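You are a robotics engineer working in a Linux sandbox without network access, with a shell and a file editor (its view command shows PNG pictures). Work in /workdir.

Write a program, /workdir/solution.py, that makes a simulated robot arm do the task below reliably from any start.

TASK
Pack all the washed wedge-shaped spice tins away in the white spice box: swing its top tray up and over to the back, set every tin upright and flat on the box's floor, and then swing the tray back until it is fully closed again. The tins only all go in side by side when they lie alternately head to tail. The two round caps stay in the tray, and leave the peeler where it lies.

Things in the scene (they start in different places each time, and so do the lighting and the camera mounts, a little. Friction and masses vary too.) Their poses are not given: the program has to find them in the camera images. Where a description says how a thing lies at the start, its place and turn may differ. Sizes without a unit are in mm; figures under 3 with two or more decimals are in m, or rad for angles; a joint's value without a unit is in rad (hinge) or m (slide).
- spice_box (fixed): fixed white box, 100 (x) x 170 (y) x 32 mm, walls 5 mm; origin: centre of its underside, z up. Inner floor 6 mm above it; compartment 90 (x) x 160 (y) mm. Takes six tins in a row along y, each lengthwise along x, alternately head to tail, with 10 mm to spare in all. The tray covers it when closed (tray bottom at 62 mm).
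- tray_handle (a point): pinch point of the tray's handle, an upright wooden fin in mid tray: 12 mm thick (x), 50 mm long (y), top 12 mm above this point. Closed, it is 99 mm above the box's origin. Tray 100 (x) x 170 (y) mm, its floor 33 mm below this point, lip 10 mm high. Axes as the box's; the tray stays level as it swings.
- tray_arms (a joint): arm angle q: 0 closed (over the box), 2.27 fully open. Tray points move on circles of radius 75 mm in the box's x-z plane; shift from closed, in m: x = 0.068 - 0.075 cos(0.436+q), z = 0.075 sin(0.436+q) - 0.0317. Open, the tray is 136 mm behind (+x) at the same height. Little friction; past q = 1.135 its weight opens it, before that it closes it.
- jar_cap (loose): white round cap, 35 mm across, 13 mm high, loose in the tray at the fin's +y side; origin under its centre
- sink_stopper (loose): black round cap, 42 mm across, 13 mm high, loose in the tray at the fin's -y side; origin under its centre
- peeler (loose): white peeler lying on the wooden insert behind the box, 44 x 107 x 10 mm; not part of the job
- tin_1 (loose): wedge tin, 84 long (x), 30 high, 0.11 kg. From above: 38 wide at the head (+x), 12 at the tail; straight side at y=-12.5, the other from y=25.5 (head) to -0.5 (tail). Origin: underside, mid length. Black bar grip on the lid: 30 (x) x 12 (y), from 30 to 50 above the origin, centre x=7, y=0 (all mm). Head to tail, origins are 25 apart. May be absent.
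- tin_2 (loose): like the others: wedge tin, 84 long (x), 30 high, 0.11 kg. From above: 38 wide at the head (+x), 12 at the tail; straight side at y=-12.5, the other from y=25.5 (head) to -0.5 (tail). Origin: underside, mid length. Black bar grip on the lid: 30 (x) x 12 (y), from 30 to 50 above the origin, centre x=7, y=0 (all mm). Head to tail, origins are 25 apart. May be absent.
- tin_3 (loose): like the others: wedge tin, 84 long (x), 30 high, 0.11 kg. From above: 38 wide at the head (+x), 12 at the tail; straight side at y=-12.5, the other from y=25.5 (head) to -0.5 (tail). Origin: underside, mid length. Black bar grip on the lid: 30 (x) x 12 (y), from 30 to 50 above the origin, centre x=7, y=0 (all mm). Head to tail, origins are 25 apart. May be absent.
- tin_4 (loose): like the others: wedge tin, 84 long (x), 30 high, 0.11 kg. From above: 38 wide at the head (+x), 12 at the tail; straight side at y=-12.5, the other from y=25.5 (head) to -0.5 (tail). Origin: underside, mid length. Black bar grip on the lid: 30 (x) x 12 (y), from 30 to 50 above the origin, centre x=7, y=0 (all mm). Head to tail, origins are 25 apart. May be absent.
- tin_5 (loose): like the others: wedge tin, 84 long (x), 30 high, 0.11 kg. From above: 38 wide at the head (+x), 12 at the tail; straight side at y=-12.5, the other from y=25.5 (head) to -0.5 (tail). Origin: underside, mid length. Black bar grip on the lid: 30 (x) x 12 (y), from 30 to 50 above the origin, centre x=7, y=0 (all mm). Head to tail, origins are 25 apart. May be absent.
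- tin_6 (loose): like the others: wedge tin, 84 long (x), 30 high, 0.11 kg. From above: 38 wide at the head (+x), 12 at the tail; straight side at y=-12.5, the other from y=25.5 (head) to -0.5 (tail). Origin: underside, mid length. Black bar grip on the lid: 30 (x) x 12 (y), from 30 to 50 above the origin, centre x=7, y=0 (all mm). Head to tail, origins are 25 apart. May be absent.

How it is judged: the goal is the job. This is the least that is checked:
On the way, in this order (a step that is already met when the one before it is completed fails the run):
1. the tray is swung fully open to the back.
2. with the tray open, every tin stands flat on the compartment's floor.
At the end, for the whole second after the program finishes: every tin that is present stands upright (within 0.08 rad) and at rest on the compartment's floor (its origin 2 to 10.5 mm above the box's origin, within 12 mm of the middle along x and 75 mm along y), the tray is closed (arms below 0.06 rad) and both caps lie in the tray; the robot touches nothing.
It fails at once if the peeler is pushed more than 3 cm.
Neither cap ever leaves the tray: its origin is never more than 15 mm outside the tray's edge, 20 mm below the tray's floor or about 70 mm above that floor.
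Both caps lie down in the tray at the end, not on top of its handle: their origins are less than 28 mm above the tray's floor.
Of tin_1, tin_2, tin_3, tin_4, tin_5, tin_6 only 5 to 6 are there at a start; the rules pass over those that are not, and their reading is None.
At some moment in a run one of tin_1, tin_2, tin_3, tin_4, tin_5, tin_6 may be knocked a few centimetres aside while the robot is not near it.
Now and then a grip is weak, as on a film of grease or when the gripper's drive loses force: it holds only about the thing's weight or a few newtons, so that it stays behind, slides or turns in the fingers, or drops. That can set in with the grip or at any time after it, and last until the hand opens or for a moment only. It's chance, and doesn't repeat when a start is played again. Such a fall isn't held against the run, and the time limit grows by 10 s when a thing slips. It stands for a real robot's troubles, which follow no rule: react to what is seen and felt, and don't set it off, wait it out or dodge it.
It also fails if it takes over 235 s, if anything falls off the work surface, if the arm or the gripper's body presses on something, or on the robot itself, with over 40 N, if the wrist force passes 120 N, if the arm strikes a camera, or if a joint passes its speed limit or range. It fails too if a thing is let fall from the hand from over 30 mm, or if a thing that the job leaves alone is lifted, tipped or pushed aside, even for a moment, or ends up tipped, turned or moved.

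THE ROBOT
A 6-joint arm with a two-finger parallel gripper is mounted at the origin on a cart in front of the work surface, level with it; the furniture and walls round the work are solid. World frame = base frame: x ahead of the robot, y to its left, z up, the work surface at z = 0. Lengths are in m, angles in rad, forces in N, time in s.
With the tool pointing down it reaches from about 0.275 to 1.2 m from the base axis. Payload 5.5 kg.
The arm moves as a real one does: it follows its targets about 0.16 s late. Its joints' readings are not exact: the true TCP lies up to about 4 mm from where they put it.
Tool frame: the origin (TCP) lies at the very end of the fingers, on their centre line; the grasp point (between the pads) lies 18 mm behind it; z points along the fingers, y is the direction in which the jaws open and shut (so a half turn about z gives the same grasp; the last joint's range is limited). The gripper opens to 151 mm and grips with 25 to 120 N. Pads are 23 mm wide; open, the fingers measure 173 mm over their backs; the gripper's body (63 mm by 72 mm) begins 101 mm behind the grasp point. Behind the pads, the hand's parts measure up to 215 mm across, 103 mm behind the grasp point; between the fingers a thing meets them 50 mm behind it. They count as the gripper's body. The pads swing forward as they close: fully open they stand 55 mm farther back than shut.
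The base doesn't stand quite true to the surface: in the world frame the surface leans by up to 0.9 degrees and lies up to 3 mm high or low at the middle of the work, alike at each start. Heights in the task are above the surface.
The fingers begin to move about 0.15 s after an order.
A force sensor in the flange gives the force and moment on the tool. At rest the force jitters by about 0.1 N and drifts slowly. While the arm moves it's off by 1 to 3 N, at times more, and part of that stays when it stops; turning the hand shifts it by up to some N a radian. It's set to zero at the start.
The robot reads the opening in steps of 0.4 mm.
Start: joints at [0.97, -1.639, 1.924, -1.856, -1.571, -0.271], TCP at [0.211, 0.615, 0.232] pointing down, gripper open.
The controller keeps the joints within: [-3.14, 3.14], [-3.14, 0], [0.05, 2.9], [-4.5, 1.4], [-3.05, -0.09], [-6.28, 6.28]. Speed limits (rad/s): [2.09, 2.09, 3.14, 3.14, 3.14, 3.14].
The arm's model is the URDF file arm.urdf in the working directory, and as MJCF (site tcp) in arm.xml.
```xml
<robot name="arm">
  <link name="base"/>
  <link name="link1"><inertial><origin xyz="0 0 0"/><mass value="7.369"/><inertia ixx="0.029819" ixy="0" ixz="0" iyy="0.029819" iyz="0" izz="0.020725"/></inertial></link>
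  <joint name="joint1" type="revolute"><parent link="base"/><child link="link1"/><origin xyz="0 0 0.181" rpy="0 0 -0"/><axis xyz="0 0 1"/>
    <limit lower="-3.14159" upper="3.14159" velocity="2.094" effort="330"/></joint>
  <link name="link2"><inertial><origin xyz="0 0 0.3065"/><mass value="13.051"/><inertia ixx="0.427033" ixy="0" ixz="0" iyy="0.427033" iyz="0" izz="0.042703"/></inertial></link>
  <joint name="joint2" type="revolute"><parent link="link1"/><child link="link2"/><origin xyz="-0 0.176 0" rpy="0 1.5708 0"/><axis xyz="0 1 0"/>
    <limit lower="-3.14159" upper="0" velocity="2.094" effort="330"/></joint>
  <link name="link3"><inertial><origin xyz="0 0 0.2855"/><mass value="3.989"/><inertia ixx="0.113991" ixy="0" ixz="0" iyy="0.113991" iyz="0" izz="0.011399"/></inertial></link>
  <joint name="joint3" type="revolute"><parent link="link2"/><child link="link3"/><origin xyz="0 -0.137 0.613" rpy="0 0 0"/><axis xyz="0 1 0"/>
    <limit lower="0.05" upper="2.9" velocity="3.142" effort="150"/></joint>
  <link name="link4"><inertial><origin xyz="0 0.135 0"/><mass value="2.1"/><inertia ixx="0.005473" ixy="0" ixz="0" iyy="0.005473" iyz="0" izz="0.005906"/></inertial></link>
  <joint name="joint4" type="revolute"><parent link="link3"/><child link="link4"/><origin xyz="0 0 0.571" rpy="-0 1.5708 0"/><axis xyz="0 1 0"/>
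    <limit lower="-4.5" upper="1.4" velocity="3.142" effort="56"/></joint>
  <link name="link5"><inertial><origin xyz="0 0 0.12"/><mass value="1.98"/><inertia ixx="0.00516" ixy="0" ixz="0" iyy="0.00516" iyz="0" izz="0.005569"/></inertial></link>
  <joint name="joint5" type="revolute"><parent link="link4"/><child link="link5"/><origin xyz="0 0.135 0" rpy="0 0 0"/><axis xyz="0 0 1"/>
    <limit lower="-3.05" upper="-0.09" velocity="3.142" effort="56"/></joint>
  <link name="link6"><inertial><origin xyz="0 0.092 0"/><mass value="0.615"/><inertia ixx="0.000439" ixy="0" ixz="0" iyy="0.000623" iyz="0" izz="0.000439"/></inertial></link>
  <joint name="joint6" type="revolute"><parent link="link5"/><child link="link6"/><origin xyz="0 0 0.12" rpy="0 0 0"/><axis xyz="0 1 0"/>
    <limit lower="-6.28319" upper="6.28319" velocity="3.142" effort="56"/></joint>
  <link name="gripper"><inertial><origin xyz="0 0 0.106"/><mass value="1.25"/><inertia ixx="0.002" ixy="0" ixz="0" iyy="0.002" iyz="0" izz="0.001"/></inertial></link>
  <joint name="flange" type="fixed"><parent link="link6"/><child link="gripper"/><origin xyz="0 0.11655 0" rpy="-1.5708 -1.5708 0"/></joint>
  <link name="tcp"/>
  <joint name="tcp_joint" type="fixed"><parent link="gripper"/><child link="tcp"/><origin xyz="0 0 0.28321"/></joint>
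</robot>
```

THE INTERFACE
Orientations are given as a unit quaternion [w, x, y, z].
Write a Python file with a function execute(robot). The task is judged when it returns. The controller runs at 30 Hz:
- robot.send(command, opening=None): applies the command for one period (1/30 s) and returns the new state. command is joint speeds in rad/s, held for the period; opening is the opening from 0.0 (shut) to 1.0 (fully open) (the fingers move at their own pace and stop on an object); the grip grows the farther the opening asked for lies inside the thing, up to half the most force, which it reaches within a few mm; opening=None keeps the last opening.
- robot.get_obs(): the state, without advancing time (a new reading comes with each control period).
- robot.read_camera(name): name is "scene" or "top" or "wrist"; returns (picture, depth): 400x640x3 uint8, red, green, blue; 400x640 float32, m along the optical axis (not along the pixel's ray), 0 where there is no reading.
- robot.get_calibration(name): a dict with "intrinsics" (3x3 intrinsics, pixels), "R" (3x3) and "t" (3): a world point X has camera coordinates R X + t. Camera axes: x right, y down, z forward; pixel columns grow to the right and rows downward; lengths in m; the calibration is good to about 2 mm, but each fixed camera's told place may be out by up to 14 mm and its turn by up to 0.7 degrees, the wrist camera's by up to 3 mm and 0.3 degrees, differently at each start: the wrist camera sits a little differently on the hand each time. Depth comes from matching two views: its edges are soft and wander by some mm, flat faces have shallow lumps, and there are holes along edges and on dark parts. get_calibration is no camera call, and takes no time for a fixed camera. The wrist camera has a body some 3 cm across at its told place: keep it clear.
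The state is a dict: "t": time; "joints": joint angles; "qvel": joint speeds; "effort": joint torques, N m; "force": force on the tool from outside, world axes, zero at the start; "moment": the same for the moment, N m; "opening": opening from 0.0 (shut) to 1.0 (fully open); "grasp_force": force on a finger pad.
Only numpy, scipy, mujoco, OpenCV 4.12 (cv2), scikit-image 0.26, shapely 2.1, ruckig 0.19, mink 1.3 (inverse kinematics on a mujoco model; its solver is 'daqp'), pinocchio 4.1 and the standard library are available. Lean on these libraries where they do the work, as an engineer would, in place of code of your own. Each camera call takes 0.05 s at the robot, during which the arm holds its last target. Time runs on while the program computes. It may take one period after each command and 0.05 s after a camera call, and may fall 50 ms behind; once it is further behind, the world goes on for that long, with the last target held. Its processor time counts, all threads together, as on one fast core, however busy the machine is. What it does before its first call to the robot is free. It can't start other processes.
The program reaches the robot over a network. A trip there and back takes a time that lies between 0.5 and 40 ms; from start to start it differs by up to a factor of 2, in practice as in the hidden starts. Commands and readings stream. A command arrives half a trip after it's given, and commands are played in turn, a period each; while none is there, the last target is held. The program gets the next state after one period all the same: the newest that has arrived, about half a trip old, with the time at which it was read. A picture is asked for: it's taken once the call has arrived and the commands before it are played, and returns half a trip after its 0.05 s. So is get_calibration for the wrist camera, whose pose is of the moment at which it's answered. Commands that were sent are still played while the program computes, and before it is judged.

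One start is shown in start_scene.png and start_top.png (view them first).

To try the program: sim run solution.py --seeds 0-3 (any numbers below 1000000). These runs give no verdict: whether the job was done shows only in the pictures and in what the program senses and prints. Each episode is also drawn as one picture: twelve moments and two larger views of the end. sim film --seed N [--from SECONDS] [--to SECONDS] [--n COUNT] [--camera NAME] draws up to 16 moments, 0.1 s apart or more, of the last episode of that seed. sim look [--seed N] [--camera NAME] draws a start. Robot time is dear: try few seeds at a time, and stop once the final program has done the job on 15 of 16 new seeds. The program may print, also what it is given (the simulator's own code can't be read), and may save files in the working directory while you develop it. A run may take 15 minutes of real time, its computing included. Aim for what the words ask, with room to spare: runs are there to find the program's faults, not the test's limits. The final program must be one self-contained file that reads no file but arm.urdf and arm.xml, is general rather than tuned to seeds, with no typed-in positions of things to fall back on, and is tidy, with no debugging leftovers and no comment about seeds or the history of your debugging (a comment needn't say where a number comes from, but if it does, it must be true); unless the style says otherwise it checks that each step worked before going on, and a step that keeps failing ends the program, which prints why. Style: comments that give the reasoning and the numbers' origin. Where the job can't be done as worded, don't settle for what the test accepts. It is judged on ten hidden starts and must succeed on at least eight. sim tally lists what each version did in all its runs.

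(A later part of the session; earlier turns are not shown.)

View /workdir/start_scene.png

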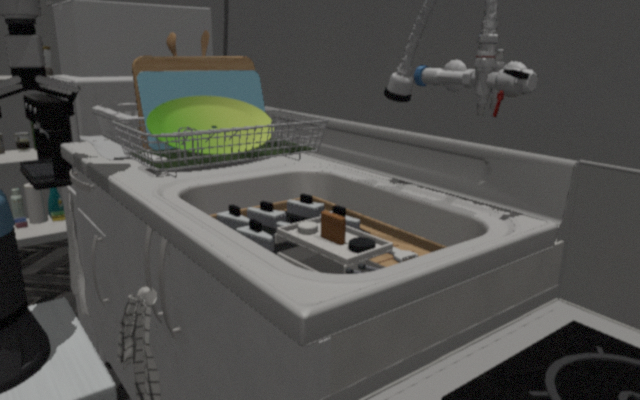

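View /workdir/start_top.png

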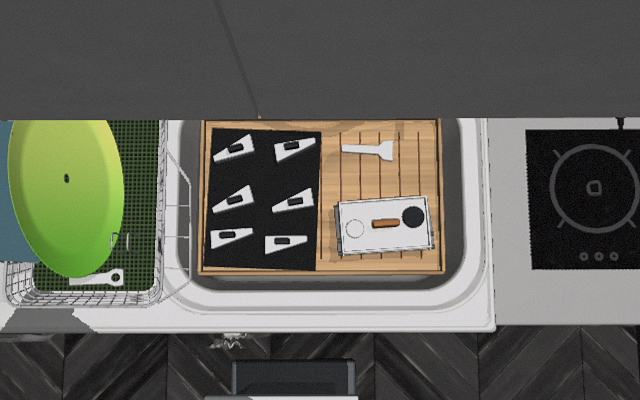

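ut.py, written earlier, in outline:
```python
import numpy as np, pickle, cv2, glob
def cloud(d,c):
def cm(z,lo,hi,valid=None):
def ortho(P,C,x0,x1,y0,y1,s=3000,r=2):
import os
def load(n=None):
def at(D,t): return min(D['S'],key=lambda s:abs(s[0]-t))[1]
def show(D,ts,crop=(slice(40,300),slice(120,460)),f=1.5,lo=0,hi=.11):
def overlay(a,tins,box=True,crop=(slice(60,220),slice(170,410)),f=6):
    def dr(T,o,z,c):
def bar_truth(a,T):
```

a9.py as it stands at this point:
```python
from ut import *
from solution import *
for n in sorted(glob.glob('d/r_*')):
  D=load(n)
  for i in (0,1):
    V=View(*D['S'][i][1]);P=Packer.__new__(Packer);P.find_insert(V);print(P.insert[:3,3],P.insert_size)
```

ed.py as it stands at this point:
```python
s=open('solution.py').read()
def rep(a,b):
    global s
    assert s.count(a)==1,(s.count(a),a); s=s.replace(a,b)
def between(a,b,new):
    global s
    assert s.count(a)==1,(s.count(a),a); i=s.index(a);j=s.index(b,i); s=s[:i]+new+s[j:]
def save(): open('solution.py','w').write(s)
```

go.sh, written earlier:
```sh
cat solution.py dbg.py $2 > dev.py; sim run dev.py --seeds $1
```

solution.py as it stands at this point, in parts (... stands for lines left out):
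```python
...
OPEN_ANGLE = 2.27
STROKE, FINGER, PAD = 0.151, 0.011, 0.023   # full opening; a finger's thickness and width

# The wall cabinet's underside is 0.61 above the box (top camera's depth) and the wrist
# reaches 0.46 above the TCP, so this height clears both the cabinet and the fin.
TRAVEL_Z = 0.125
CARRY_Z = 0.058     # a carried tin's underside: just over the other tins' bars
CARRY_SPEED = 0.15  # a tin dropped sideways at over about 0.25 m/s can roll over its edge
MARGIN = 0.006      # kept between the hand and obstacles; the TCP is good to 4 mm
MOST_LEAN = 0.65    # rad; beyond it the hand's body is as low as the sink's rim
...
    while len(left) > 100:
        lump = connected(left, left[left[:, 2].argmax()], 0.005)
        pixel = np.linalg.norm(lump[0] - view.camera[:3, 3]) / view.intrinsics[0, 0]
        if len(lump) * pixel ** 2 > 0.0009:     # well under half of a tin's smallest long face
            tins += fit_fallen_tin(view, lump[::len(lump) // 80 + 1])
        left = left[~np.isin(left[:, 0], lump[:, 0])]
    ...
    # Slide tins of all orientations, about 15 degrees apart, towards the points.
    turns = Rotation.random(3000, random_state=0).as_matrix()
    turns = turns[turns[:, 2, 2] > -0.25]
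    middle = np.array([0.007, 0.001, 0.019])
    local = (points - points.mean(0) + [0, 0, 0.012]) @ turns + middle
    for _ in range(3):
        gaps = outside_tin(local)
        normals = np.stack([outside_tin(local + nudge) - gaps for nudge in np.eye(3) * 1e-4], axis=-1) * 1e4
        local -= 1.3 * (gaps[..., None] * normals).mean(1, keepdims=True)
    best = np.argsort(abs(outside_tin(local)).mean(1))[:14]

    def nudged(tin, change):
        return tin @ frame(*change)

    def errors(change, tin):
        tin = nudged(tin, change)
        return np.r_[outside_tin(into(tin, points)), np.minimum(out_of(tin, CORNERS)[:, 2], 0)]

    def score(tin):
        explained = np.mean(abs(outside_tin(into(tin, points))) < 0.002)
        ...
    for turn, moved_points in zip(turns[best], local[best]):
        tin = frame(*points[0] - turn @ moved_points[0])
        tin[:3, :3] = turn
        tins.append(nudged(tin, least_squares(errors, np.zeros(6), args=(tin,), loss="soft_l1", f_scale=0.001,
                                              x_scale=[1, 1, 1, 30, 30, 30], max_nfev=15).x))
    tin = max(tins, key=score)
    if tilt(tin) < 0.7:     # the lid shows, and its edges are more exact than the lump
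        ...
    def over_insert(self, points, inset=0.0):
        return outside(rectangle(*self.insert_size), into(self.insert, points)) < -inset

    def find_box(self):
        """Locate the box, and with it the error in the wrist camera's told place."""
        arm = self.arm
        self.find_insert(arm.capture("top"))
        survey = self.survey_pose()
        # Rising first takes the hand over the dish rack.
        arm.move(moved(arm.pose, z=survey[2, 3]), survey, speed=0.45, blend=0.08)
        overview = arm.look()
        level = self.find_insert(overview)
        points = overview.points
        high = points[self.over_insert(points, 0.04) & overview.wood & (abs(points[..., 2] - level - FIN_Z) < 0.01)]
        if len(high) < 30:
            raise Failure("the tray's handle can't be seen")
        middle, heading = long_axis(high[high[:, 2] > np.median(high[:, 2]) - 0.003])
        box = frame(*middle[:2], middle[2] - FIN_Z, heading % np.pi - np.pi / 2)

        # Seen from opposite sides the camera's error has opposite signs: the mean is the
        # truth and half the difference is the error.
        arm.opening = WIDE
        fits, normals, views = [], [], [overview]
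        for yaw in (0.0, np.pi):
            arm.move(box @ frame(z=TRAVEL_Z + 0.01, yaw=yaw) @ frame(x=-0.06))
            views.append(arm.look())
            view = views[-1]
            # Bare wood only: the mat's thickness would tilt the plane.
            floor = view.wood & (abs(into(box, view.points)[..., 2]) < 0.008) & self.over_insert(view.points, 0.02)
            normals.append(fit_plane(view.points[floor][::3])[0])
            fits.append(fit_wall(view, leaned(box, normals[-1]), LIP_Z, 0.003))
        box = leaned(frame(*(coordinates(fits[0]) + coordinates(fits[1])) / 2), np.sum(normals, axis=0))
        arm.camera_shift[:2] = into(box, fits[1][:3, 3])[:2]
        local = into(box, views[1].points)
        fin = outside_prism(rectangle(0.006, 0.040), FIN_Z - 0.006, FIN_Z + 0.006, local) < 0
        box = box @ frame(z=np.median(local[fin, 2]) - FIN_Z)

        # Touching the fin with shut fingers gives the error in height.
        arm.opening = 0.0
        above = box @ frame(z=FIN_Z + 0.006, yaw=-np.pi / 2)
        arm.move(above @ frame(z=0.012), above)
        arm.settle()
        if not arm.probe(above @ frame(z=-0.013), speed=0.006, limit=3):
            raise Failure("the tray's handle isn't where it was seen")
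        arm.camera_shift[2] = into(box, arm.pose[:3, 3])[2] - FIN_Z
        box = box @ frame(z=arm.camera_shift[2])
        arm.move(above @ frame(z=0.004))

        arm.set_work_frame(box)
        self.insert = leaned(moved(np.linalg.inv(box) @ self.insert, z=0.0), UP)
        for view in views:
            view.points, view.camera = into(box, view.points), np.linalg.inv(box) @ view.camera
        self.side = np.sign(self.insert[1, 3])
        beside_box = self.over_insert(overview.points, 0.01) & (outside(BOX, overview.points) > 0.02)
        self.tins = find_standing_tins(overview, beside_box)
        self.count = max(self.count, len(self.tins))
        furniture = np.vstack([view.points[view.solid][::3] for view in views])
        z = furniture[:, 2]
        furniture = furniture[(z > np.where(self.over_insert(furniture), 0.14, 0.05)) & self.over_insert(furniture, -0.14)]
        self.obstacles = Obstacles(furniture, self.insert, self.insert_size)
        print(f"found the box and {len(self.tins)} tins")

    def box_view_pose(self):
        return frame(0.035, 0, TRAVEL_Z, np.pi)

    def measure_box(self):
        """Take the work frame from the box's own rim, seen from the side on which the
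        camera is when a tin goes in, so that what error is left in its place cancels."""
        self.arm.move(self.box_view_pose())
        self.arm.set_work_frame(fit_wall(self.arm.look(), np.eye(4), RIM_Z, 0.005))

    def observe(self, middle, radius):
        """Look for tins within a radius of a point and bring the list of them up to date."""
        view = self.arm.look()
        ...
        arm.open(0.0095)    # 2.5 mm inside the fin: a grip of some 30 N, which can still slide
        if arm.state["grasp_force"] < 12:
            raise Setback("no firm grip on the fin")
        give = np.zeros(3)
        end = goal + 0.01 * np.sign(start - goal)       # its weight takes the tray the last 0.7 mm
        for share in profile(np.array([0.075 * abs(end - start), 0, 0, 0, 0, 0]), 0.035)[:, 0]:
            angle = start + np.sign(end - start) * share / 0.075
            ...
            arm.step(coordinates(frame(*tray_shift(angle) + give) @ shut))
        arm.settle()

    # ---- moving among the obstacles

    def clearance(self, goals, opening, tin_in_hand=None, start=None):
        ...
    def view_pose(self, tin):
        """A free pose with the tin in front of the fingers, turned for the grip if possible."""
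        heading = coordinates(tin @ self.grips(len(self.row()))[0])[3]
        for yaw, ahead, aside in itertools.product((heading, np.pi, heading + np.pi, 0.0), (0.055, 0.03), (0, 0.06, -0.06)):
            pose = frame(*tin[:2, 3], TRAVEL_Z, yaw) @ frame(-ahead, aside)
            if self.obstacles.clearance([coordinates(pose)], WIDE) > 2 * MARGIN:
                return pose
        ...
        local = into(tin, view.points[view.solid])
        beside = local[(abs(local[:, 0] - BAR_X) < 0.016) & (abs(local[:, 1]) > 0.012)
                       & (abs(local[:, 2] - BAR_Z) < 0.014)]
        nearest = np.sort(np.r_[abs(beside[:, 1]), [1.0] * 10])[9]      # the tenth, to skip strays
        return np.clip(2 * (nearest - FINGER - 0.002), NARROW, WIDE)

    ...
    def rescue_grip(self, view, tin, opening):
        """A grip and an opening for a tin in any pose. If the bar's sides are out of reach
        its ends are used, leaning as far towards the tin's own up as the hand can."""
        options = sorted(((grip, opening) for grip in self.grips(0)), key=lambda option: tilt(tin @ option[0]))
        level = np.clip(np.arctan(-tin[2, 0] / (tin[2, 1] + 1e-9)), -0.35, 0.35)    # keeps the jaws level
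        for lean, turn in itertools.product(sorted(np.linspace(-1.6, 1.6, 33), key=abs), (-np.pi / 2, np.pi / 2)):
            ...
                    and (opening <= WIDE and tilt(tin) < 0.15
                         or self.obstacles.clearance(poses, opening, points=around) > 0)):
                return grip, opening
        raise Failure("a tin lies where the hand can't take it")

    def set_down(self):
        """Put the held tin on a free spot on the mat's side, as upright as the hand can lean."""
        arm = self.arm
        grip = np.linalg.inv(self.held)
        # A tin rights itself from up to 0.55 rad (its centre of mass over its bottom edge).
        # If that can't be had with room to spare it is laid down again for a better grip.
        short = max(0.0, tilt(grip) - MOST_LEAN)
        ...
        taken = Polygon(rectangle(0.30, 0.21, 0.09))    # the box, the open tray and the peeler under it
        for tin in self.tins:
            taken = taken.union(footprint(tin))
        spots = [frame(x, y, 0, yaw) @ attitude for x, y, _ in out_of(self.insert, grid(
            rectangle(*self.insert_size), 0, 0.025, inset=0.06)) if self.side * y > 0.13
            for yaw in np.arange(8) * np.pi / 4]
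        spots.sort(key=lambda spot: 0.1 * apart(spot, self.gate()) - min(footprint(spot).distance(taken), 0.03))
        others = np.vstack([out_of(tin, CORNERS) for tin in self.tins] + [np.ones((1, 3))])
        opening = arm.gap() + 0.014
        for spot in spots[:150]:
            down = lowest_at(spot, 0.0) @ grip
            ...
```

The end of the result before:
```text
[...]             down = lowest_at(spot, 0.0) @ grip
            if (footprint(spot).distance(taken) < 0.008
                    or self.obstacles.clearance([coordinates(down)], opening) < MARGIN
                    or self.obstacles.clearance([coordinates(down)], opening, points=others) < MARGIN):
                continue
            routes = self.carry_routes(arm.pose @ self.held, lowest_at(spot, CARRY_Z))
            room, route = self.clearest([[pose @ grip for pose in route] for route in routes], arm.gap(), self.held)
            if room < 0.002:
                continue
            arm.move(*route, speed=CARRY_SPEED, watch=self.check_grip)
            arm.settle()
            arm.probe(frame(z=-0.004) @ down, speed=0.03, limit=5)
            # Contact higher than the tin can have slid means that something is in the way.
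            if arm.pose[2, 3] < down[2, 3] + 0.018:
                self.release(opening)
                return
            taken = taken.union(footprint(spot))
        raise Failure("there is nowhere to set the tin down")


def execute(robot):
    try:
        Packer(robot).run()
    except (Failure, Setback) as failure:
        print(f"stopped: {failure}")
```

```bash
cd /workdir; cat > a9.py <<'E'
from ut import *
from solution import *
for n in sorted(glob.glob('d/r_*')):
  D=load(n);L=D['L'];w=(abs(L[:,4]+np.pi/2)<1e-6)&(L[:,10]<.013)&(L[:,10]>.008)&(L[:,3]>.09);print(n,w.sum(),np.percentile(L[w,11],[0,50,100]).round(1))
class R:
  def __init__(s):s.q=np.array([0.97,-1.639,1.924,-1.856,-1.571,-0.271]);s.v=[]
  def get_obs(s):return dict(joints=s.q.copy())
  def send(s,v,o):s.v.append(v);s.q+=v*DT;return s.get_obs()
D=load('d/r_2286118.pkl');L=D['L'];r=R();A=Arm(r);sw=np.argmax(np.linalg.norm(np.diff(L[:,1:4],axis=0),axis=1))+1;Q=[]
for i,l in enumerate(L):
  if i==sw:A.work=D['work']
  A.step(l[1:7]);Q.append(r.q.copy());e=np.linalg.norm(A.measured()[:3,3]-l[1:4])
  if e>1e-4:print(round(l[0],2),round(e*1000,1),r.v[-1].round(2))
print(np.min(Q,0),np.max(Q,0))
V=View(*at(D,60.3));p=into(D['insert'],V.points).reshape(-1,3);o=outside(rectangle(*D['size']),p)
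for a in np.arange(-.024,.01,.004):print(round(a,3),np.nanpercentile(p[(o>a)&(o<a+.004)&(p[:,2]<.04),2],[50,95]))
E
python3 a9.py
```

```text
d/r_2268188.pkl 135 [ 0.  32.7 33.1]
d/r_2271152.pkl 269 [ 0.  32.5 33.1]
d/r_2273906.pkl 269 [ 0.  32.5 33.1]
d/r_2274020.pkl 269 [ 0.  32.5 33. ]
d/r_2274180.pkl 269 [ 0.  32.5 33.1]
d/r_2280683.pkl 269 [ 0.  32.4 32.9]
d/r_2286118.pkl 269 [ 0.  32.3 32.8]
d/r_2289693.pkl 269 [ 0.  32.6 33.1]
d/r_2290282.pkl 269 [ 0.  32.5 33. ]
5.92 0.2 [-0.79 -0.38  0.28 -0.46  0.11 -2.6 ]
5.96 0.6 [-0.83 -0.38  0.27 -0.46  0.17 -2.6 ]
5.99 1.1 [-0.87 -0.37  0.27 -0.44  0.22 -2.6 ]
6.02 1.7 [-0.91 -0.36  0.26 -0.42  0.28 -2.6 ]
6.06 2.5 [-0.95 -0.35  0.24 -0.4   0.33 -2.6 ]
6.09 3.4 [-0.99 -0.34  0.23 -0.37  0.38 -2.6 ]
6.12 4.4 [-1.02 -0.33  0.21 -0.34  0.43 -2.6 ]
6.16 5.6 [-1.06 -0.31  0.2  -0.3   0.48 -2.6 ]
6.19 6.8 [-1.09 -0.29  0.18 -0.26  0.52 -2.6 ]
6.22 8.1 [-1.12 -0.27  0.16 -0.22  0.56 -2.6 ]
6.26 9.5 [-1.15 -0.25  0.14 -0.17  0.6  -2.6 ]
6.29 11.0 [-1.17 -0.22  0.12 -0.12  0.63 -2.6 ]
6.32 12.5 [-1.18 -0.19  0.1  -0.07  0.66 -2.6 ]
6.36 13.9 [-1.19 -0.16  0.08 -0.02  0.68 -2.6 ]
6.39 15.1 [-1.19 -0.13  0.06  0.02  0.69 -2.6 ]
6.42 15.8 [-1.19 -0.09  0.04  0.07  0.7  -2.6 ]
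6.46 16.0 [-1.18 -0.05  0.02  0.11  0.7  -2.6 ]
6.49 15.4 [-1.17 -0.02 -0.    0.15  0.7  -2.6 ]
6.52 14.1 [-1.15  0.02 -0.02  0.18  0.69 -2.6 ]
6.56 12.0 [-1.13  0.06 -0.04  0.21  0.68 -2.6 ]
6.59 9.1 [-1.1   0.1  -0.06  0.24  0.67 -2.6 ]
6.62 5.4 [-1.08  0.14 -0.08  0.27  0.65 -2.6 ]
6.66 1.0 [-1.04  0.18 -0.11  0.29  0.63 -2.6 ]
[-0.8852 -2.3078  1.618  -2.0656 -1.7782 -0.8642] [ 0.9701 -1.5438  2.3484 -1.2342 -1.3476  5.6164]
-0.024 [-0.001   0.0014]
-0.02 [-0.0013  0.0002]
-0.016 [-0.0016  0.0002]
-0.012 [0.0022 0.0182]
-0.008 [0.008  0.0186]
-0.004 [0.0116 0.0206]
0.0 [0.011 0.022]
0.004 [0.0168 0.0339]
0.008 [0.0129 0.0366]
```

```bash
cd /workdir; python3 - <<'E'
from ed import *
between('''        give = np.zeros(3)
''','''    # ---- moving among''','''
        direction = np.sign(goal - start)
        # It stops 0.01 rad short: the tray's weight takes it the last 0.7 mm.
        arcs = profile(np.array([0.075 * (abs(goal - start) - 0.01), 0, 0, 0, 0, 0]), 0.035)[:, 0]
        progress, give = 0.0, np.zeros(3)
        for _ in range(3 * len(arcs)):
            angle = start + direction * np.interp(progress, range(len(arcs)), arcs) / 0.075
            arm.step(coordinates(frame(*tray_shift(angle) + give) @ shut))
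            force = arm.force() - rest
            tangent = direction * np.array([np.sin(0.436 + angle), 0, np.cos(0.436 + angle)])
            at_stop = force @ tangent < -12 and abs(goal - angle) < 0.3
            if progress >= len(arcs) or at_stop:
                arm.settle()
                return
            if arm.state["grasp_force"] < 0.3 and arm.gap() < 0.0102:
                raise Setback("the fin slipped out")
            # If the fin shifts in the fingers the circle no longer fits: slow down, to a halt
            # at 20 N, and yield. The first 4 N are the tray's weight and the sensor's error.
            # Against the 14 N/mm measured on the fin and the arm's lag, 0.12 mm/s per N is
            # well damped.
            progress += np.clip((20 - np.linalg.norm(force)) / 10, 0, 1)
            across = force - tangent * (force @ tangent)
            give += across * max(0.0, 1 - 4 / (np.linalg.norm(across) + 1e-6)) * 1.2e-4 * DT
        raise Setback("the tray jams")

''')
between('    def find_box(self):','    def box_view_pose','''    def find_box(self):
        """Locate the box, make it the work frame, and note the tins and obstacles round it."""
        arm = self.arm
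        self.find_insert(arm.capture("top"))
        survey = self.survey_pose()
        # Rising first takes the hand over the dish rack.
        arm.move(moved(arm.pose, z=survey[2, 3]), survey, speed=0.45, blend=0.08)
        overview = arm.look()
        level = self.find_insert(overview)
        box, close_views = self.measure_tray(self.find_fin(overview, level))
        box = self.touch_fin(box)

        arm.set_work_frame(box)
        self.insert = leaned(moved(np.linalg.inv(box) @ self.insert, z=0.0), UP)
        self.side = np.sign(self.insert[1, 3])
        for view in (overview, *close_views):
            view.points, view.camera = into(box, view.points), np.linalg.inv(box) @ view.camera
        beside_box = self.over_insert(overview.points, 0.01) & (outside(BOX, overview.points) > 0.02)
        self.tins = find_standing_tins(overview, beside_box)
        self.count = max(self.count, len(self.tins))
        # Furniture is what overhangs the insert higher than the fin, or stands close round it.
        points = np.vstack([view.points[view.solid][::3] for view in (overview, *close_views)])
        high = points[:, 2] > np.where(self.over_insert(points), 0.14, 0.05)
        self.obstacles = Obstacles(points[high & self.over_insert(points, -0.14)], self.insert, self.insert_size)
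        print(f"found the box and {len(self.tins)} tins")

    def find_fin(self, view, level):
        """The box's rough pose, from the only wood that stands 111 mm above the insert."""
        points = view.points
        fin = points[self.over_insert(points, 0.04) & view.wood & (abs(points[..., 2] - level - FIN_Z) < 0.01)]
        if len(fin) < 30:
            raise Failure("the tray's handle can't be seen")
        middle, heading = long_axis(fin[fin[:, 2] > np.median(fin[:, 2]) - 0.003])
        return frame(*middle[:2], middle[2] - FIN_Z, heading % np.pi - np.pi / 2)

    def measure_tray(self, box):
        """The box's pose from the shut tray, and the views taken. Seen from opposite sides the
        camera's error has opposite signs: the mean is the truth, half the difference the error."""
        arm = self.arm
        arm.opening = WIDE
        fits, normals, views = [], [], []
        for yaw in (0.0, np.pi):
            arm.move(box @ frame(z=TRAVEL_Z + 0.01, yaw=yaw) @ frame(x=-0.06))
            view = arm.look()
            # The surface leans. Bare wood only: the mat's thickness would tilt the plane.
            floor = view.wood & (abs(into(box, view.points)[..., 2]) < 0.008) & self.over_insert(view.points, 0.02)
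            normals.append(fit_plane(view.points[floor][::3])[0])
            fits.append(fit_wall(view, leaned(box, normals[-1]), LIP_Z, 0.003))
            views.append(view)
        box = leaned(frame(*(coordinates(fits[0]) + coordinates(fits[1])) / 2), np.sum(normals, axis=0))
        arm.camera_shift[:2] = into(box, fits[1][:3, 3])[:2]
        local = into(box, views[0].points)
        fin = outside_prism(rectangle(0.006, 0.040), FIN_Z - 0.006, FIN_Z + 0.006, local) < 0
        return box @ frame(z=np.median(local[fin, 2]) - FIN_Z), views

    def touch_fin(self, box):
        """The box's pose with its height put right by touching the fin with shut fingers."""
        arm = self.arm
        arm.opening = 0.0
        above = box @ frame(z=FIN_Z + 0.007, yaw=-np.pi / 2)
        arm.move(above @ frame(z=0.012), above)
        arm.settle()
        if not arm.probe(above @ frame(z=-0.014), speed=0.006, limit=3):
            raise Failure("the tray's handle isn't where it was seen")
        arm.camera_shift[2] = into(box, arm.pose[:3, 3])[2] - FIN_Z
        arm.move(above @ frame(z=0.004))
        return box @ frame(z=arm.camera_shift[2])

''')
rep('''# The wall cabinet's underside is 0.61 above the box (top camera's depth) and the wrist
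# reaches 0.46 above the TCP, so this height clears both the cabinet and the fin.''','''# The wall cabinet's underside is about 0.61 above the box's origin (top camera's depth).
# The wrist's axis is 0.40 above the TCP and its housing some 0.06 more, so this height
# clears both the cabinet and the fin.''')
rep("CARRY_SPEED = 0.15  # a tin dropped sideways at over about 0.25 m/s can roll over its edge","CARRY_SPEED = 0.15  # from about 0.25 m/s a dropped tin has the energy to roll over its edge")
rep("# well under half of a tin's smallest long face","# under half of the lid, a tin's smallest long face")
rep("from up to 0.55 rad (its","from up to about 0.55 rad (its")
rep("# the tenth, to skip strays","# the tenth nearest, to skip noise")
rep('''        best = np.argsort''' if False else '''    def nudged(tin, change):
        return tin @ frame(*change)

    def errors(change, tin):
        tin = nudged(tin, change)
''','''    def errors(change, tin):
        """The points should lie on the tin, and no corner of it below the surface."""
        tin = tin @ frame(*change)
''')
rep('''        tins.append(nudged(tin, least_squares(errors, np.zeros(6), args=(tin,), loss="soft_l1", f_scale=0.001,
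                                              x_scale=[1, 1, 1, 30, 30, 30], max_nfev=15).x))''','''        fit = least_squares(errors, np.zeros(6), args=(tin,), loss="soft_l1", f_scale=0.001,
                            x_scale=[1, 1, 1, 30, 30, 30], max_nfev=15)
        tins.append(tin @ frame(*fit.x))''')
rep('''    middle = np.array([0.007, 0.001, 0.019])
''','''    middle = np.array([0.007, 0.001, 0.017])    # its centre of mass, some 12 mm under what shows
''')
rep('''        for yaw, ahead, aside in itertools.product((heading, np.pi, heading + np.pi, 0.0), (0.055, 0.03), (0, 0.06, -0.06)):
''','''        yaws = (heading, np.pi, heading + np.pi, 0.0)
        for yaw, ahead, aside in itertools.product(yaws, (0.055, 0.03), (0.0, 0.06, -0.06)):
''')
between('''        options = sorted(((grip, opening)''','''        raise Failure("a tin lies where the hand can't take it")''','''        across = sorted(self.grips(0), key=lambda grip: tilt(tin @ grip))
        level = np.clip(np.arctan(-tin[2, 0] / (tin[2, 1] + 1e-9)), -0.35, 0.35)    # keeps the jaws level
        along = [self.grip(level + turn, lean, 0.003)
                 for lean in sorted(np.linspace(-1.6, 1.6, 33), key=abs) for turn in (-np.pi / 2, np.pi / 2)]
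        # What lies round the tin, the surface included, is in the way too. For a standing tin
        # gripped across its bar the opening has allowed for that already.
        around = view.points[view.solid]
        distance = outside_tin(into(tin, around))
        around = around[(distance > 0.005) & (distance < 0.12)]
        for grips, width, allowed_for in ((across, opening, tilt(tin) < 0.15), (along, 0.044, False)):
            for grip in grips:
                poses = [coordinates(tin @ grip @ frame(z=z)) for z in (0, 0.03)]
                if (tilt(tin @ grip) < MOST_LEAN and self.obstacles.clearance(poses, width) > MARGIN
                        and (allowed_for or self.obstacles.clearance(poses, width, points=around) > 0)):
                    return grip, width
''')
between('''        spots = [frame(x, y, 0, yaw) @ attitude''','''        opening = arm.gap()''','''        places = out_of(self.insert, grid(rectangle(*self.insert_size), 0, 0.025, inset=0.06))
        spots = [frame(x, y, 0, yaw) @ attitude for x, y, _ in places if self.side * y > 0.13
                 for yaw in np.arange(8) * np.pi / 4]
        # Roomy spots first, and among those the ones near the gate.
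        spots.sort(key=lambda spot: 0.1 * apart(spot, self.gate()) - min(footprint(spot).distance(taken), 0.03))
        others = np.reshape([out_of(tin, CORNERS) for tin in self.tins], (-1, 3))
''')
save()
E
cat > drop.py <<'E'

# development only: let go of tins on purpose at awkward places; (row length, along in m)
DROPS=[(2,.075),(3,.045),(5,.10)]
_cg=Packer.check_grip
def _drop(s):
    if DROPS and s.held is not None and not getattr(s,'rescuing',0) and len(s.row())==DROPS[0][0]:
        T=s.arm.measured()@s.held
        if s.side*T[1,3]<DROPS[0][1]+.025 and T[2,3]>.05 and abs(T[0,3])<.02:
            print('  DROP',DROPS.pop(0),'%.1f'%s.arm.state['t']); s.arm.opening=.014; s._k=6
    if getattr(s,'_k',0)>0:
        s._k-=1
        if s._k==0: s.arm.opening=0.
    _cg(s)
Packer.check_grip=_drop
_sd=Packer.set_down
def _sd2(s):
    s.rescuing=1
    try: _sd(s)
    finally: s.rescuing=0
Packer.set_down=_sd2
# and loosen the fin for a moment early in each swing
_s1=Arm.step;_c=[0]
def _s2(s,v):
    if s.opening in (.0095,.017):
        _c[0]+=1
        s.opening=.017 if 40<_c[0]<55 else .0095
        if _c[0]%20==0:print('    swing',s.force().round(0),round(s.state['grasp_force']))
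    else:_c[0]=0
    _s1(s,v)
Arm.step=_s2
E
bash go.sh 50000,9 drop.py > o2.txt; cut -c1-230 o2.txt
```

```text
seed 50000: stopped at 235.01 s: out of time (235.01 s, 8.34 s of it while the program computed)
  peaks (forces smoothed over 0.04 s; joint_speed as a share of its limit): {'wrist_N': 13.72, 'joint_speed': 0.82}
  printed:
    found the box and 6 tins
      16.1 find_box ('(495.7 -200.9 86.6 | 8.3 0.4 0.6)', array([ 0.2285, -1.0272, -1.9666]), '(81.4 105.4 0.0 | -8.3 0.0 0.0)', array([0.3269, 0.4914]), ['(-2.4 182.5 2.5 | -118.5 0.0 0.0)', '(13.0 297.7 2.5 | -90.8 0.0 0.0)', '(
        swing [-6.  4. -3.] 32
        swing [-8.  7.  1.] 33
        swing [-17.   8.  11.] 6
        swing [-5.  5.  4.] 32
        swing [-4.  6.  3.] 32
        swing [-2.  6.  1.] 32
        swing [-1.  6. -0.] 32
        swing [-2.  5. -1.] 32
      24.8 tray_angle 2.27
      26.7 measure_box (494.9 -201.3 86.6 | 8.3 0.4 0.6)
      29.0 observe (82.3 172.0 -0.7 | -113.7 0.0 0.0)0.99 (0.4 186.3 -0.5 | -117.5 0.0 0.0)0.99
      29.0 plan grip (7.0 0.0 32.0 | -180.0 0.0 0.0) open 30.0 legs 3 entry -61.5 span -67.5 54.5
      35.7 measure_held (5.5 -0.4 -33.4 | -180.0 0.0 0.0) gap 7.6 F 61
      43.1 observe (-2.2 -66.8 5.6 | 0.1 0.0 0.0)0.99
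      44.9 observe (83.0 170.8 -1.9 | -113.8 0.0 0.0)1.00
      44.9 plan grip (7.0 0.0 32.0 | 0.0 0.0 0.0) open 30.0 legs 3 entry -35.0 span -41.0 67.5
      50.9 measure_held (-5.7 -0.3 -32.5 | 0.0 0.0 0.0) gap 7.6 F 62
      58.3 observe (1.2 -41.7 5.5 | -180.2 0.0 0.0)1.00 (-2.7 -67.5 5.6 | 0.4 0.0 0.0)0.88
      60.4 observe (13.8 298.3 -1.1 | -93.6 0.0 0.0)0.99
      60.4 plan grip (7.0 0.0 32.0 | -180.0 0.0 0.0) open 30.0 legs 3 entry -10.5 span -16.5 54.5
      DROP (2, 0.075) 65.6
    66 s: the tin slipped out of the fingers
      67.0 observe (1.4 -41.8 5.6 | -180.1 0.0 0.0)1.00 (-2.8 -67.5 5.7 | 0.3 0.0 0.0)0.93 (3.5 33.5 18.6 | 1.2 -0.1 90.7)0.99
      68.2 observe (-2.6 -67.4 5.6 | 0.3 0.0 0.0)0.94 (1.4 -41.8 5.5 | -180.2 0.0 0.0)1.00 (1.3 32.7 17.2 | 2.9 -0.1 88.9)1.00
      68.2 rescue_grip ('(7.0 -3.0 43.5 | -90.1 -85.9 0.0)', 0.044, 'hand', '(10.4 -10.4 15.1 | -87.1 2.9 0.0)')
      78.9 set_down ('(-3.7 136.6 10.8 | -180.1 -0.1 85.9)', 'hand', '(-10.6 180.2 34.9 | -270.1 -0.0 0.0)')
      82.9 observe (-5.2 137.7 12.3 | -181.6 -0.1 90.2)0.89
      82.9 rescue_grip ('(7.0 -2.7 42.2 | -270.1 63.0 0.0)', 0.044, 'hand', '(-11.0 180.1 9.5 | -91.6 -27.2 -0.0)')
      91.9 set_down ('(-0.9 154.9 12.0 | -180.1 -0.1 63.0)', 'hand', '(-7.9 193.8 52.8 | -90.1 0.0 0.0)')
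      94.0 observe (-2.9 155.6 13.6 | -173.6 0.2 91.9)0.86
      94.0 rescue_grip ('(7.0 -2.8 42.7 | -269.8 68.8 -0.0)', 0.044, 'hand', '(-14.6 197.2 9.3 | -83.6 -23.2 0.0)')
      102.9 set_down ('(-1.0 154.9 12.6 | -179.9 0.2 68.8)', 'hand', '(-8.1 195.7 49.5 | -89.8 0.0 0.0)')
      105.0 observe (-0.3 159.2 13.7 | -170.0 -0.3 92.1)0.74
      105.0 rescue_grip ('(7.0 -2.8 42.7 | -270.3 68.8 0.0)', 0.044, 'hand', '(-14.5 200.0 9.4 | -80.0 -23.4 -0.0)')
      113.9 set_down ('(-1.0 154.9 13.7 | -180.2 -0.3 68.8)', 'hand', '(-7.8 195.8 50.6 | -90.3 0.0 0.0)')
      116.0 observe (2.3 158.5 13.1 | -168.4 -0.5 91.3)0.88
      116.0 rescue_grip ('(7.0 -2.8 42.7 | -270.5 68.8 -0.0)', 0.044, 'hand', '(-13.1 198.9 9.4 | -78.4 -22.5 -0.0)')
      124.8 set_down ('(-0.9 154.9 12.0 | -180.3 -0.5 68.8)', 'hand', '(-7.5 195.8 48.9 | -90.5 0.0 0.0)')
      127.0 observe (1.8 158.9 12.5 | -169.7 -0.2 90.5)0.81
      127.0 rescue_grip ('(7.0 -2.8 42.7 | -270.2 68.8 0.0)', 0.044, 'hand', '(-12.7 199.6 9.4 | -79.7 -21.7 -0.0)')
      135.8 set_down ('(-1.0 155.0 12.6 | -180.1 -0.2 68.8)', 'hand', '(-7.9 195.8 49.5 | -90.2 0.0 0.0)')
      137.9 observe (-2.5 156.6 13.2 | -176.3 -0.3 91.5)0.83
      137.9 rescue_grip ('(7.0 -2.8 42.7 | -270.3 68.8 -0.0)', 0.044, 'hand', '(-12.3 198.7 9.3 | -86.3 -22.7 -0.0)')
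      146.9 set_down ('(-1.0 154.9 12.6 | -180.2 -0.3 68.8)', 'hand', '(-7.8 195.8 49.6 | -90.3 0.0 0.0)')
      149.0 observe (2.1 160.7 12.8 | -167.9 -0.1 90.7)0.65
      149.0 rescue_grip ('(7.0 -2.8 42.7 | -270.1 68.8 0.0)', 0.044, 'hand', '(-13.7 201.0 9.5 | -77.9 -22.0 -0.0)')
      158.0 set_down ('(-0.9 154.9 12.6 | -180.1 -0.1 68.8)', 'hand', '(-7.8 195.8 49.5 | -90.1 0.0 0.0)')
      160.1 observe (-1.6 153.4 13.2 | -174.8 -0.7 91.5)0.99
      160.1 rescue_grip ('(7.0 -2.8 42.7 | -270.7 68.8 0.0)', 0.044, 'hand', '(-12.4 195.3 9.3 | -84.8 -22.7 -0.0)')
      168.9 set_down ('(-1.0 155.0 11.9 | -180.4 -0.6 68.8)', 'hand', '(-7.5 195.8 48.9 | -90.7 0.0 0.0)')
      171.1 observe (1.0 159.4 12.8 | -171.4 -0.0 90.9)0.81
      171.1 rescue_grip ('(7.0 -2.8 42.7 | -270.0 68.8 0.0)', 0.044, 'hand', '(-12.3 200.5 9.4 | -81.4 -22.1 -0.0)')
      179.7 set_down ('(-1.0 154.9 12.5 | -180.0 -0.0 68.8)', 'hand', '(-7.9 195.8 49.4 | -90.0 0.0 0.0)')
      181.8 observe (-1.4 158.1 13.5 | -175.3 -0.0 92.3)0.68
      181.8 rescue_grip ('(7.0 -2.8 42.7 | -270.0 68.8 -0.0)', 0.044, 'hand', '(-11.9 200.0 9.0 | -85.3 -23.5 -0.0)')
      190.7 set_down ('(-0.9 154.9 13.5 | -180.0 -0.0 68.8)', 'hand', '(-7.9 195.8 50.4 | -90.0 0.0 0.0)')
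      192.8 observe (-0.2 156.9 13.5 | -174.0 -0.2 91.8)0.78
      192.8 rescue_grip ('(7.0 -2.8 42.7 | -270.2 68.8 0.0)', 0.044, 'hand', '(-11.5 198.6 9.4 | -84.0 -23.1 -0.0)')
      201.6 set_down ('(-0.9 154.9 12.6 | -180.1 -0.2 68.8)', 'hand', '(-7.8 195.8 49.5 | -90.2 0.0 0.0)')
      203.7 observe (2.0 159.0 13.1 | -171.9 -0.1 90.9)0.77
      203.7 rescue_grip ('(7.0 -2.8 42.7 | -270.1 68.8 0.0)', 0.044, 'hand', '(-11.0 200.3 9.6 | -81.9 -22.1 -0.0)')
      212.6 set_down ('(-0.9 154.9 12.6 | -180.1 -0.1 68.8)', 'hand', '(-7.9 195.7 49.5 | -90.1 0.0 0.0)')
      214.7 observe (-1.4 157.1 13.8 | -177.5 -0.1 92.4)0.67
      214.7 rescue_grip ('(7.0 -2.8 42.7 | -270.1 68.8 0.0)', 0.044, 'hand', '(-10.2 199.3 9.2 | -87.5 -23.6 -0.0)')
      223.5 set_down ('(-0.8 154.9 12.7 | -180.1 -0.1 68.8)', 'hand', '(-7.8 195.7 49.6 | -90.1 0.0 -0.0)')
      225.6 observe (1.4 157.3 13.3 | -172.5 -0.0 91.6)0.86
      225.6 rescue_grip ('(7.0 -2.8 42.7 | -270.0 68.8 0.0)', 0.044, 'hand', '(-11.1 198.7 9.4 | -82.5 -22.8 -0.0)')
      234.3 set_down ('(-0.9 154.9 12.5 | -180.0 -0.0 68.8)', 'hand', '(-7.9 195.8 49.4 | -90.0 0.0 0.0)')
seed 9: ran (179.95 s, 4.77 s of it while the program computed)
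  peaks (forces smoothed over 0.04 s; joint_speed as a share of its limit): {'wrist_N': 23.76, 'joint_speed': 0.82}
  printed:
    found the box and 4 tins
      16.0 find_box ('(482.0 48.7 87.9 | 2.1 0.6 0.5)', array([-0.9149,  1.9141, -1.5657]), '(76.8 -140.8 0.0 | -2.1 0.0 0.0)', array([0.3258, 0.4885]), ['(167.6 -273.2 5.1 | -97.9 0.0 0.0)', '(167.7 -171.6 4.9 | -89.5 0.0 0.0)', 
        swing [-7. -1. -3.] 32
        swing [-11.   1.   2.] 33
        swing [-16.   1.   9.] 5
        swing [-6.  1.  4.] 32
        swing [-5.  0.  2.] 32
        swing [-5. -1.  0.] 32
        swing [-4. -1. -0.] 32
        swing [-4. -3. -1.] 32
      24.9 tray_angle 2.27
      26.8 measure_box (481.6 48.6 87.9 | 2.1 0.6 0.5)
      28.8 observe (165.3 -172.1 0.7 | -89.3 0.0 0.0)1.00 (80.2 -174.2 0.5 | -268.1 0.0 0.0)0.97
      28.8 plan grip (7.0 0.0 32.0 | 0.0 0.0 0.0) open 30.0 legs 3 entry -37.0 span -67.5 54.5
    32 s: the tin slipped out of the fingers
      34.1 observe 
      36.1 observe (111.3 -128.7 0.6 | -88.3 0.0 0.0)0.98 (80.5 -174.3 0.5 | -268.1 0.0 0.0)0.97
      36.1 plan grip (7.0 0.0 32.0 | 0.0 0.0 0.0) open 30.0 legs 3 entry -37.0 span -67.5 54.5
      42.4 measure_held (-6.6 -0.5 -33.4 | 0.0 0.0 -0.0) gap 7.6 F 61
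      48.9 observe (-0.5 38.4 5.5 | -179.9 0.0 0.0)1.00
      50.9 observe (111.9 -128.2 0.2 | -88.7 0.0 0.0)0.97
      50.9 plan grip (7.0 0.0 32.0 | -180.0 0.0 0.0) open 30.0 legs 5 entry -7.4 span -13.4 67.5
      57.7 measure_held (5.0 -0.5 -37.2 | -180.0 0.0 0.0) gap 6.4 F 66
      67.7 observe (-2.8 40.7 5.5 | 0.3 0.0 0.0)0.99 (-2.0 64.2 5.5 | -179.7 0.0 0.0)0.99
      69.7 observe (166.1 -274.8 0.5 | -98.3 0.0 0.0)1.00 (91.0 -282.6 0.3 | -95.8 0.0 0.0)0.97
      69.7 plan grip (7.0 0.0 32.0 | 0.0 0.0 0.0) open 30.0 legs 3 entry -9.5 span -15.5 54.5
      DROP (2, 0.075) 75.1
    76 s: the tin slipped out of the fingers
      76.5 observe (-1.7 64.3 5.6 | -179.8 0.0 0.0)0.99 (-3.0 40.7 5.6 | 0.3 0.0 0.0)0.93 (-1.5 -44.5 17.7 | -185.4 0.3 89.0)1.00
      77.3 observe (-1.7 64.2 5.5 | -179.7 0.0 0.0)0.97 (-2.9 40.7 5.5 | 0.3 0.0 0.0)0.93 (-0.5 -43.4 17.1 | -184.8 -0.3 88.6)1.00
      77.3 rescue_grip ('(7.0 -3.0 43.3 | -270.3 80.2 -0.0)', 0.044, 'hand', '(-3.8 0.5 15.2 | -94.8 -8.3 -0.0)')
      87.6 set_down ('(3.4 -138.2 12.4 | -0.2 -0.3 80.2)', 'hand', '(10.2 -181.5 40.9 | -270.3 0.0 0.0)')
      91.5 observe (3.9 -138.2 12.9 | 2.0 -0.4 89.7)1.00
      91.5 rescue_grip ('(7.0 -2.5 41.7 | -90.4 -57.3 0.0)', 0.044, 'hand', '(12.3 -179.6 10.6 | -88.0 32.4 0.0)')
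      102.0 set_down ('(2.8 -156.6 5.2 | -180.0 -0.1 20.1)', 'hand', '(-4.2 -154.5 62.7 | -270.4 -37.2 0.0)')
      104.1 observe (2.9 -158.2 0.1 | -180.0 0.0 0.0)0.97
      104.1 plan grip (7.0 0.0 32.0 | 0.0 0.0 0.0) open 30.0 legs 3 entry -9.0 span -15.0 54.5
      109.4 measure_held (-6.3 -0.4 -32.8 | 0.0 0.0 0.0) gap 7.6 F 61
      116.5 observe (-1.7 66.8 5.6 | -179.8 0.0 0.0)1.00 (0.5 17.9 5.6 | -180.0 0.0 0.0)1.00 (-2.6 43.1 5.6 | 0.0 0.0 0.0)0.90
      118.8 observe (166.7 -275.0 0.6 | -98.7 0.0 0.0)1.00
      118.8 plan grip (7.0 0.0 32.0 | -180.0 0.0 0.0) open 30.0 legs 3 entry 13.5 span 7.5 67.5
      DROP (3, 0.045) 124.6
    125 s: the tin slipped out of the fingers
      126.3 observe (-1.6 67.1 5.6 | -180.0 0.0 0.0)0.99 (0.4 18.1 5.6 | -180.4 0.0 0.0)0.98 (-2.1 43.3 5.6 | 0.4 0.0 0.0)0.99 (-2.7 -24.0 5.5 | 0.0 0.0 0.0)0.99
      130.0 observe (3.9 17.1 7.3 | -180.2 0.0 0.0)0.82 (-1.8 41.3 7.5 | 1.6 0.0 0.0)0.88 (-0.1 67.1 7.3 | -179.4 0.0 0.0)0.90 (-3.2 -25.7 7.8 | -1.3 0.0 0.0)0.87 (-8.4 -294.8 1.9 | -279.3 0.0 0.0)0.89
      133.6 observe (-3.3 -24.1 5.5 | 0.0 0.0 0.0)0.99 (-2.5 43.3 5.6 | 0.6 0.0 0.0)0.92 (-1.6 66.9 5.6 | -179.6 0.0 0.0)1.00 (0.3 17.8 5.5 | -180.7 0.0 0.0)1.00
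      134.2 observe (-3.4 -24.0 5.5 | -0.1 0.0 0.0)0.99 (-2.1 43.2 5.6 | 0.4 0.0 0.0)0.99 (0.3 17.8 5.5 | -180.3 0.0 0.0)1.00 (-1.8 66.9 5.5 | -179.9 0.0 0.0)1.00
      134.2 plan grip (7.0 0.0 32.0 | -180.0 0.0 0.0) open 30.0 legs 2 entry 13.5 span 7.5 67.5
      138.2 measure_held (5.1 -0.3 -32.9 | -180.0 0.0 0.0) gap 7.6 F 61
      145.8 observe (-2.8 42.8 5.6 | 0.2 0.0 0.0)0.88 (1.1 18.1 5.5 | -180.5 0.0 0.0)1.00 (-2.1 -6.9 5.5 | -0.1 0.0 0.0)0.98 (-1.5 67.0 5.7 | -179.7 0.0 0.0)1.00
      148.1 observe (-11.2 -296.7 1.1 | -279.0 0.0 0.0)0.99
      148.1 plan grip (7.0 0.0 32.0 | 0.0 0.0 0.0) open 30.0 legs 3 entry 38.5 span 32.5 54.5
      153.9 measure_held (-7.0 -0.5 -33.3 | 0.0 0.0 0.0) gap 7.6 F 61
      161.0 observe (0.9 18.0 5.6 | -180.6 0.0 0.0)1.00 (-1.4 67.1 5.7 | -179.4 0.0 0.0)1.00 (-2.5 42.9 5.5 | 0.3 0.0 0.0)0.95 (-1.7 -7.0 5.6 | 0.2 0.0 0.0)0.99 (0.2 -31.2 5.6 | -179.6 0.0 0.0)0.98
      164.7 observe (3.1 -32.2 7.5 | -179.4 0.0 0.0)0.93 (0.5 66.9 7.2 | -179.5 0.0 0.0)0.98 (-1.5 -8.7 7.8 | 0.9 0.0 0.0)0.83 (-2.2 42.1 7.4 | -0.5 0.0 0.0)0.83 (4.4 16.3 7.3 | -184.4 0.0 0.0)0.86
      168.3 observe (0.9 18.0 5.5 | -180.3 0.0 0.0)0.98 (-2.9 42.6 5.6 | 0.3 0.0 0.0)0.86 (-1.7 67.0 5.5 | -179.2 0.0 0.0)1.00 (0.4 -31.1 5.5 | -179.6 0.0 0.0)0.99 (-1.5 -6.9 5.6 | 0.0 0.0 0.0)0.97
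        swing [-1.  0. -2.] 32
        swing [-1.  1. -0.] 32
        swing [5. 3. 6.] 4
        swing [-1.  2.  8.] 32
        swing [-5.  2. 11.] 32
        swing [-9.  1.  8.] 32
        swing [-8. -1.  2.] 31
        swing [-4. -1. -3.] 31
      178.5 tray_angle 0.0
    done: 5 tins packed and the tray shut at 178 s
    d/r_2296613.pkl
    weak [[32.0, 2.8], [32.1, 2.4], [32.2, 1.0], [32.4, 0.0], [75.2, 41.9], [75.4, 0.0], [75.7, 0.0], [124.7, 42.3], [124.9, 0.0], [125.6, 0.0]]
seed 9 drawn, picture: /workdir/pics/film_16_9.png
seed 50000 drawn, picture: /workdir/pics/film_16_50000.png
2 run
```

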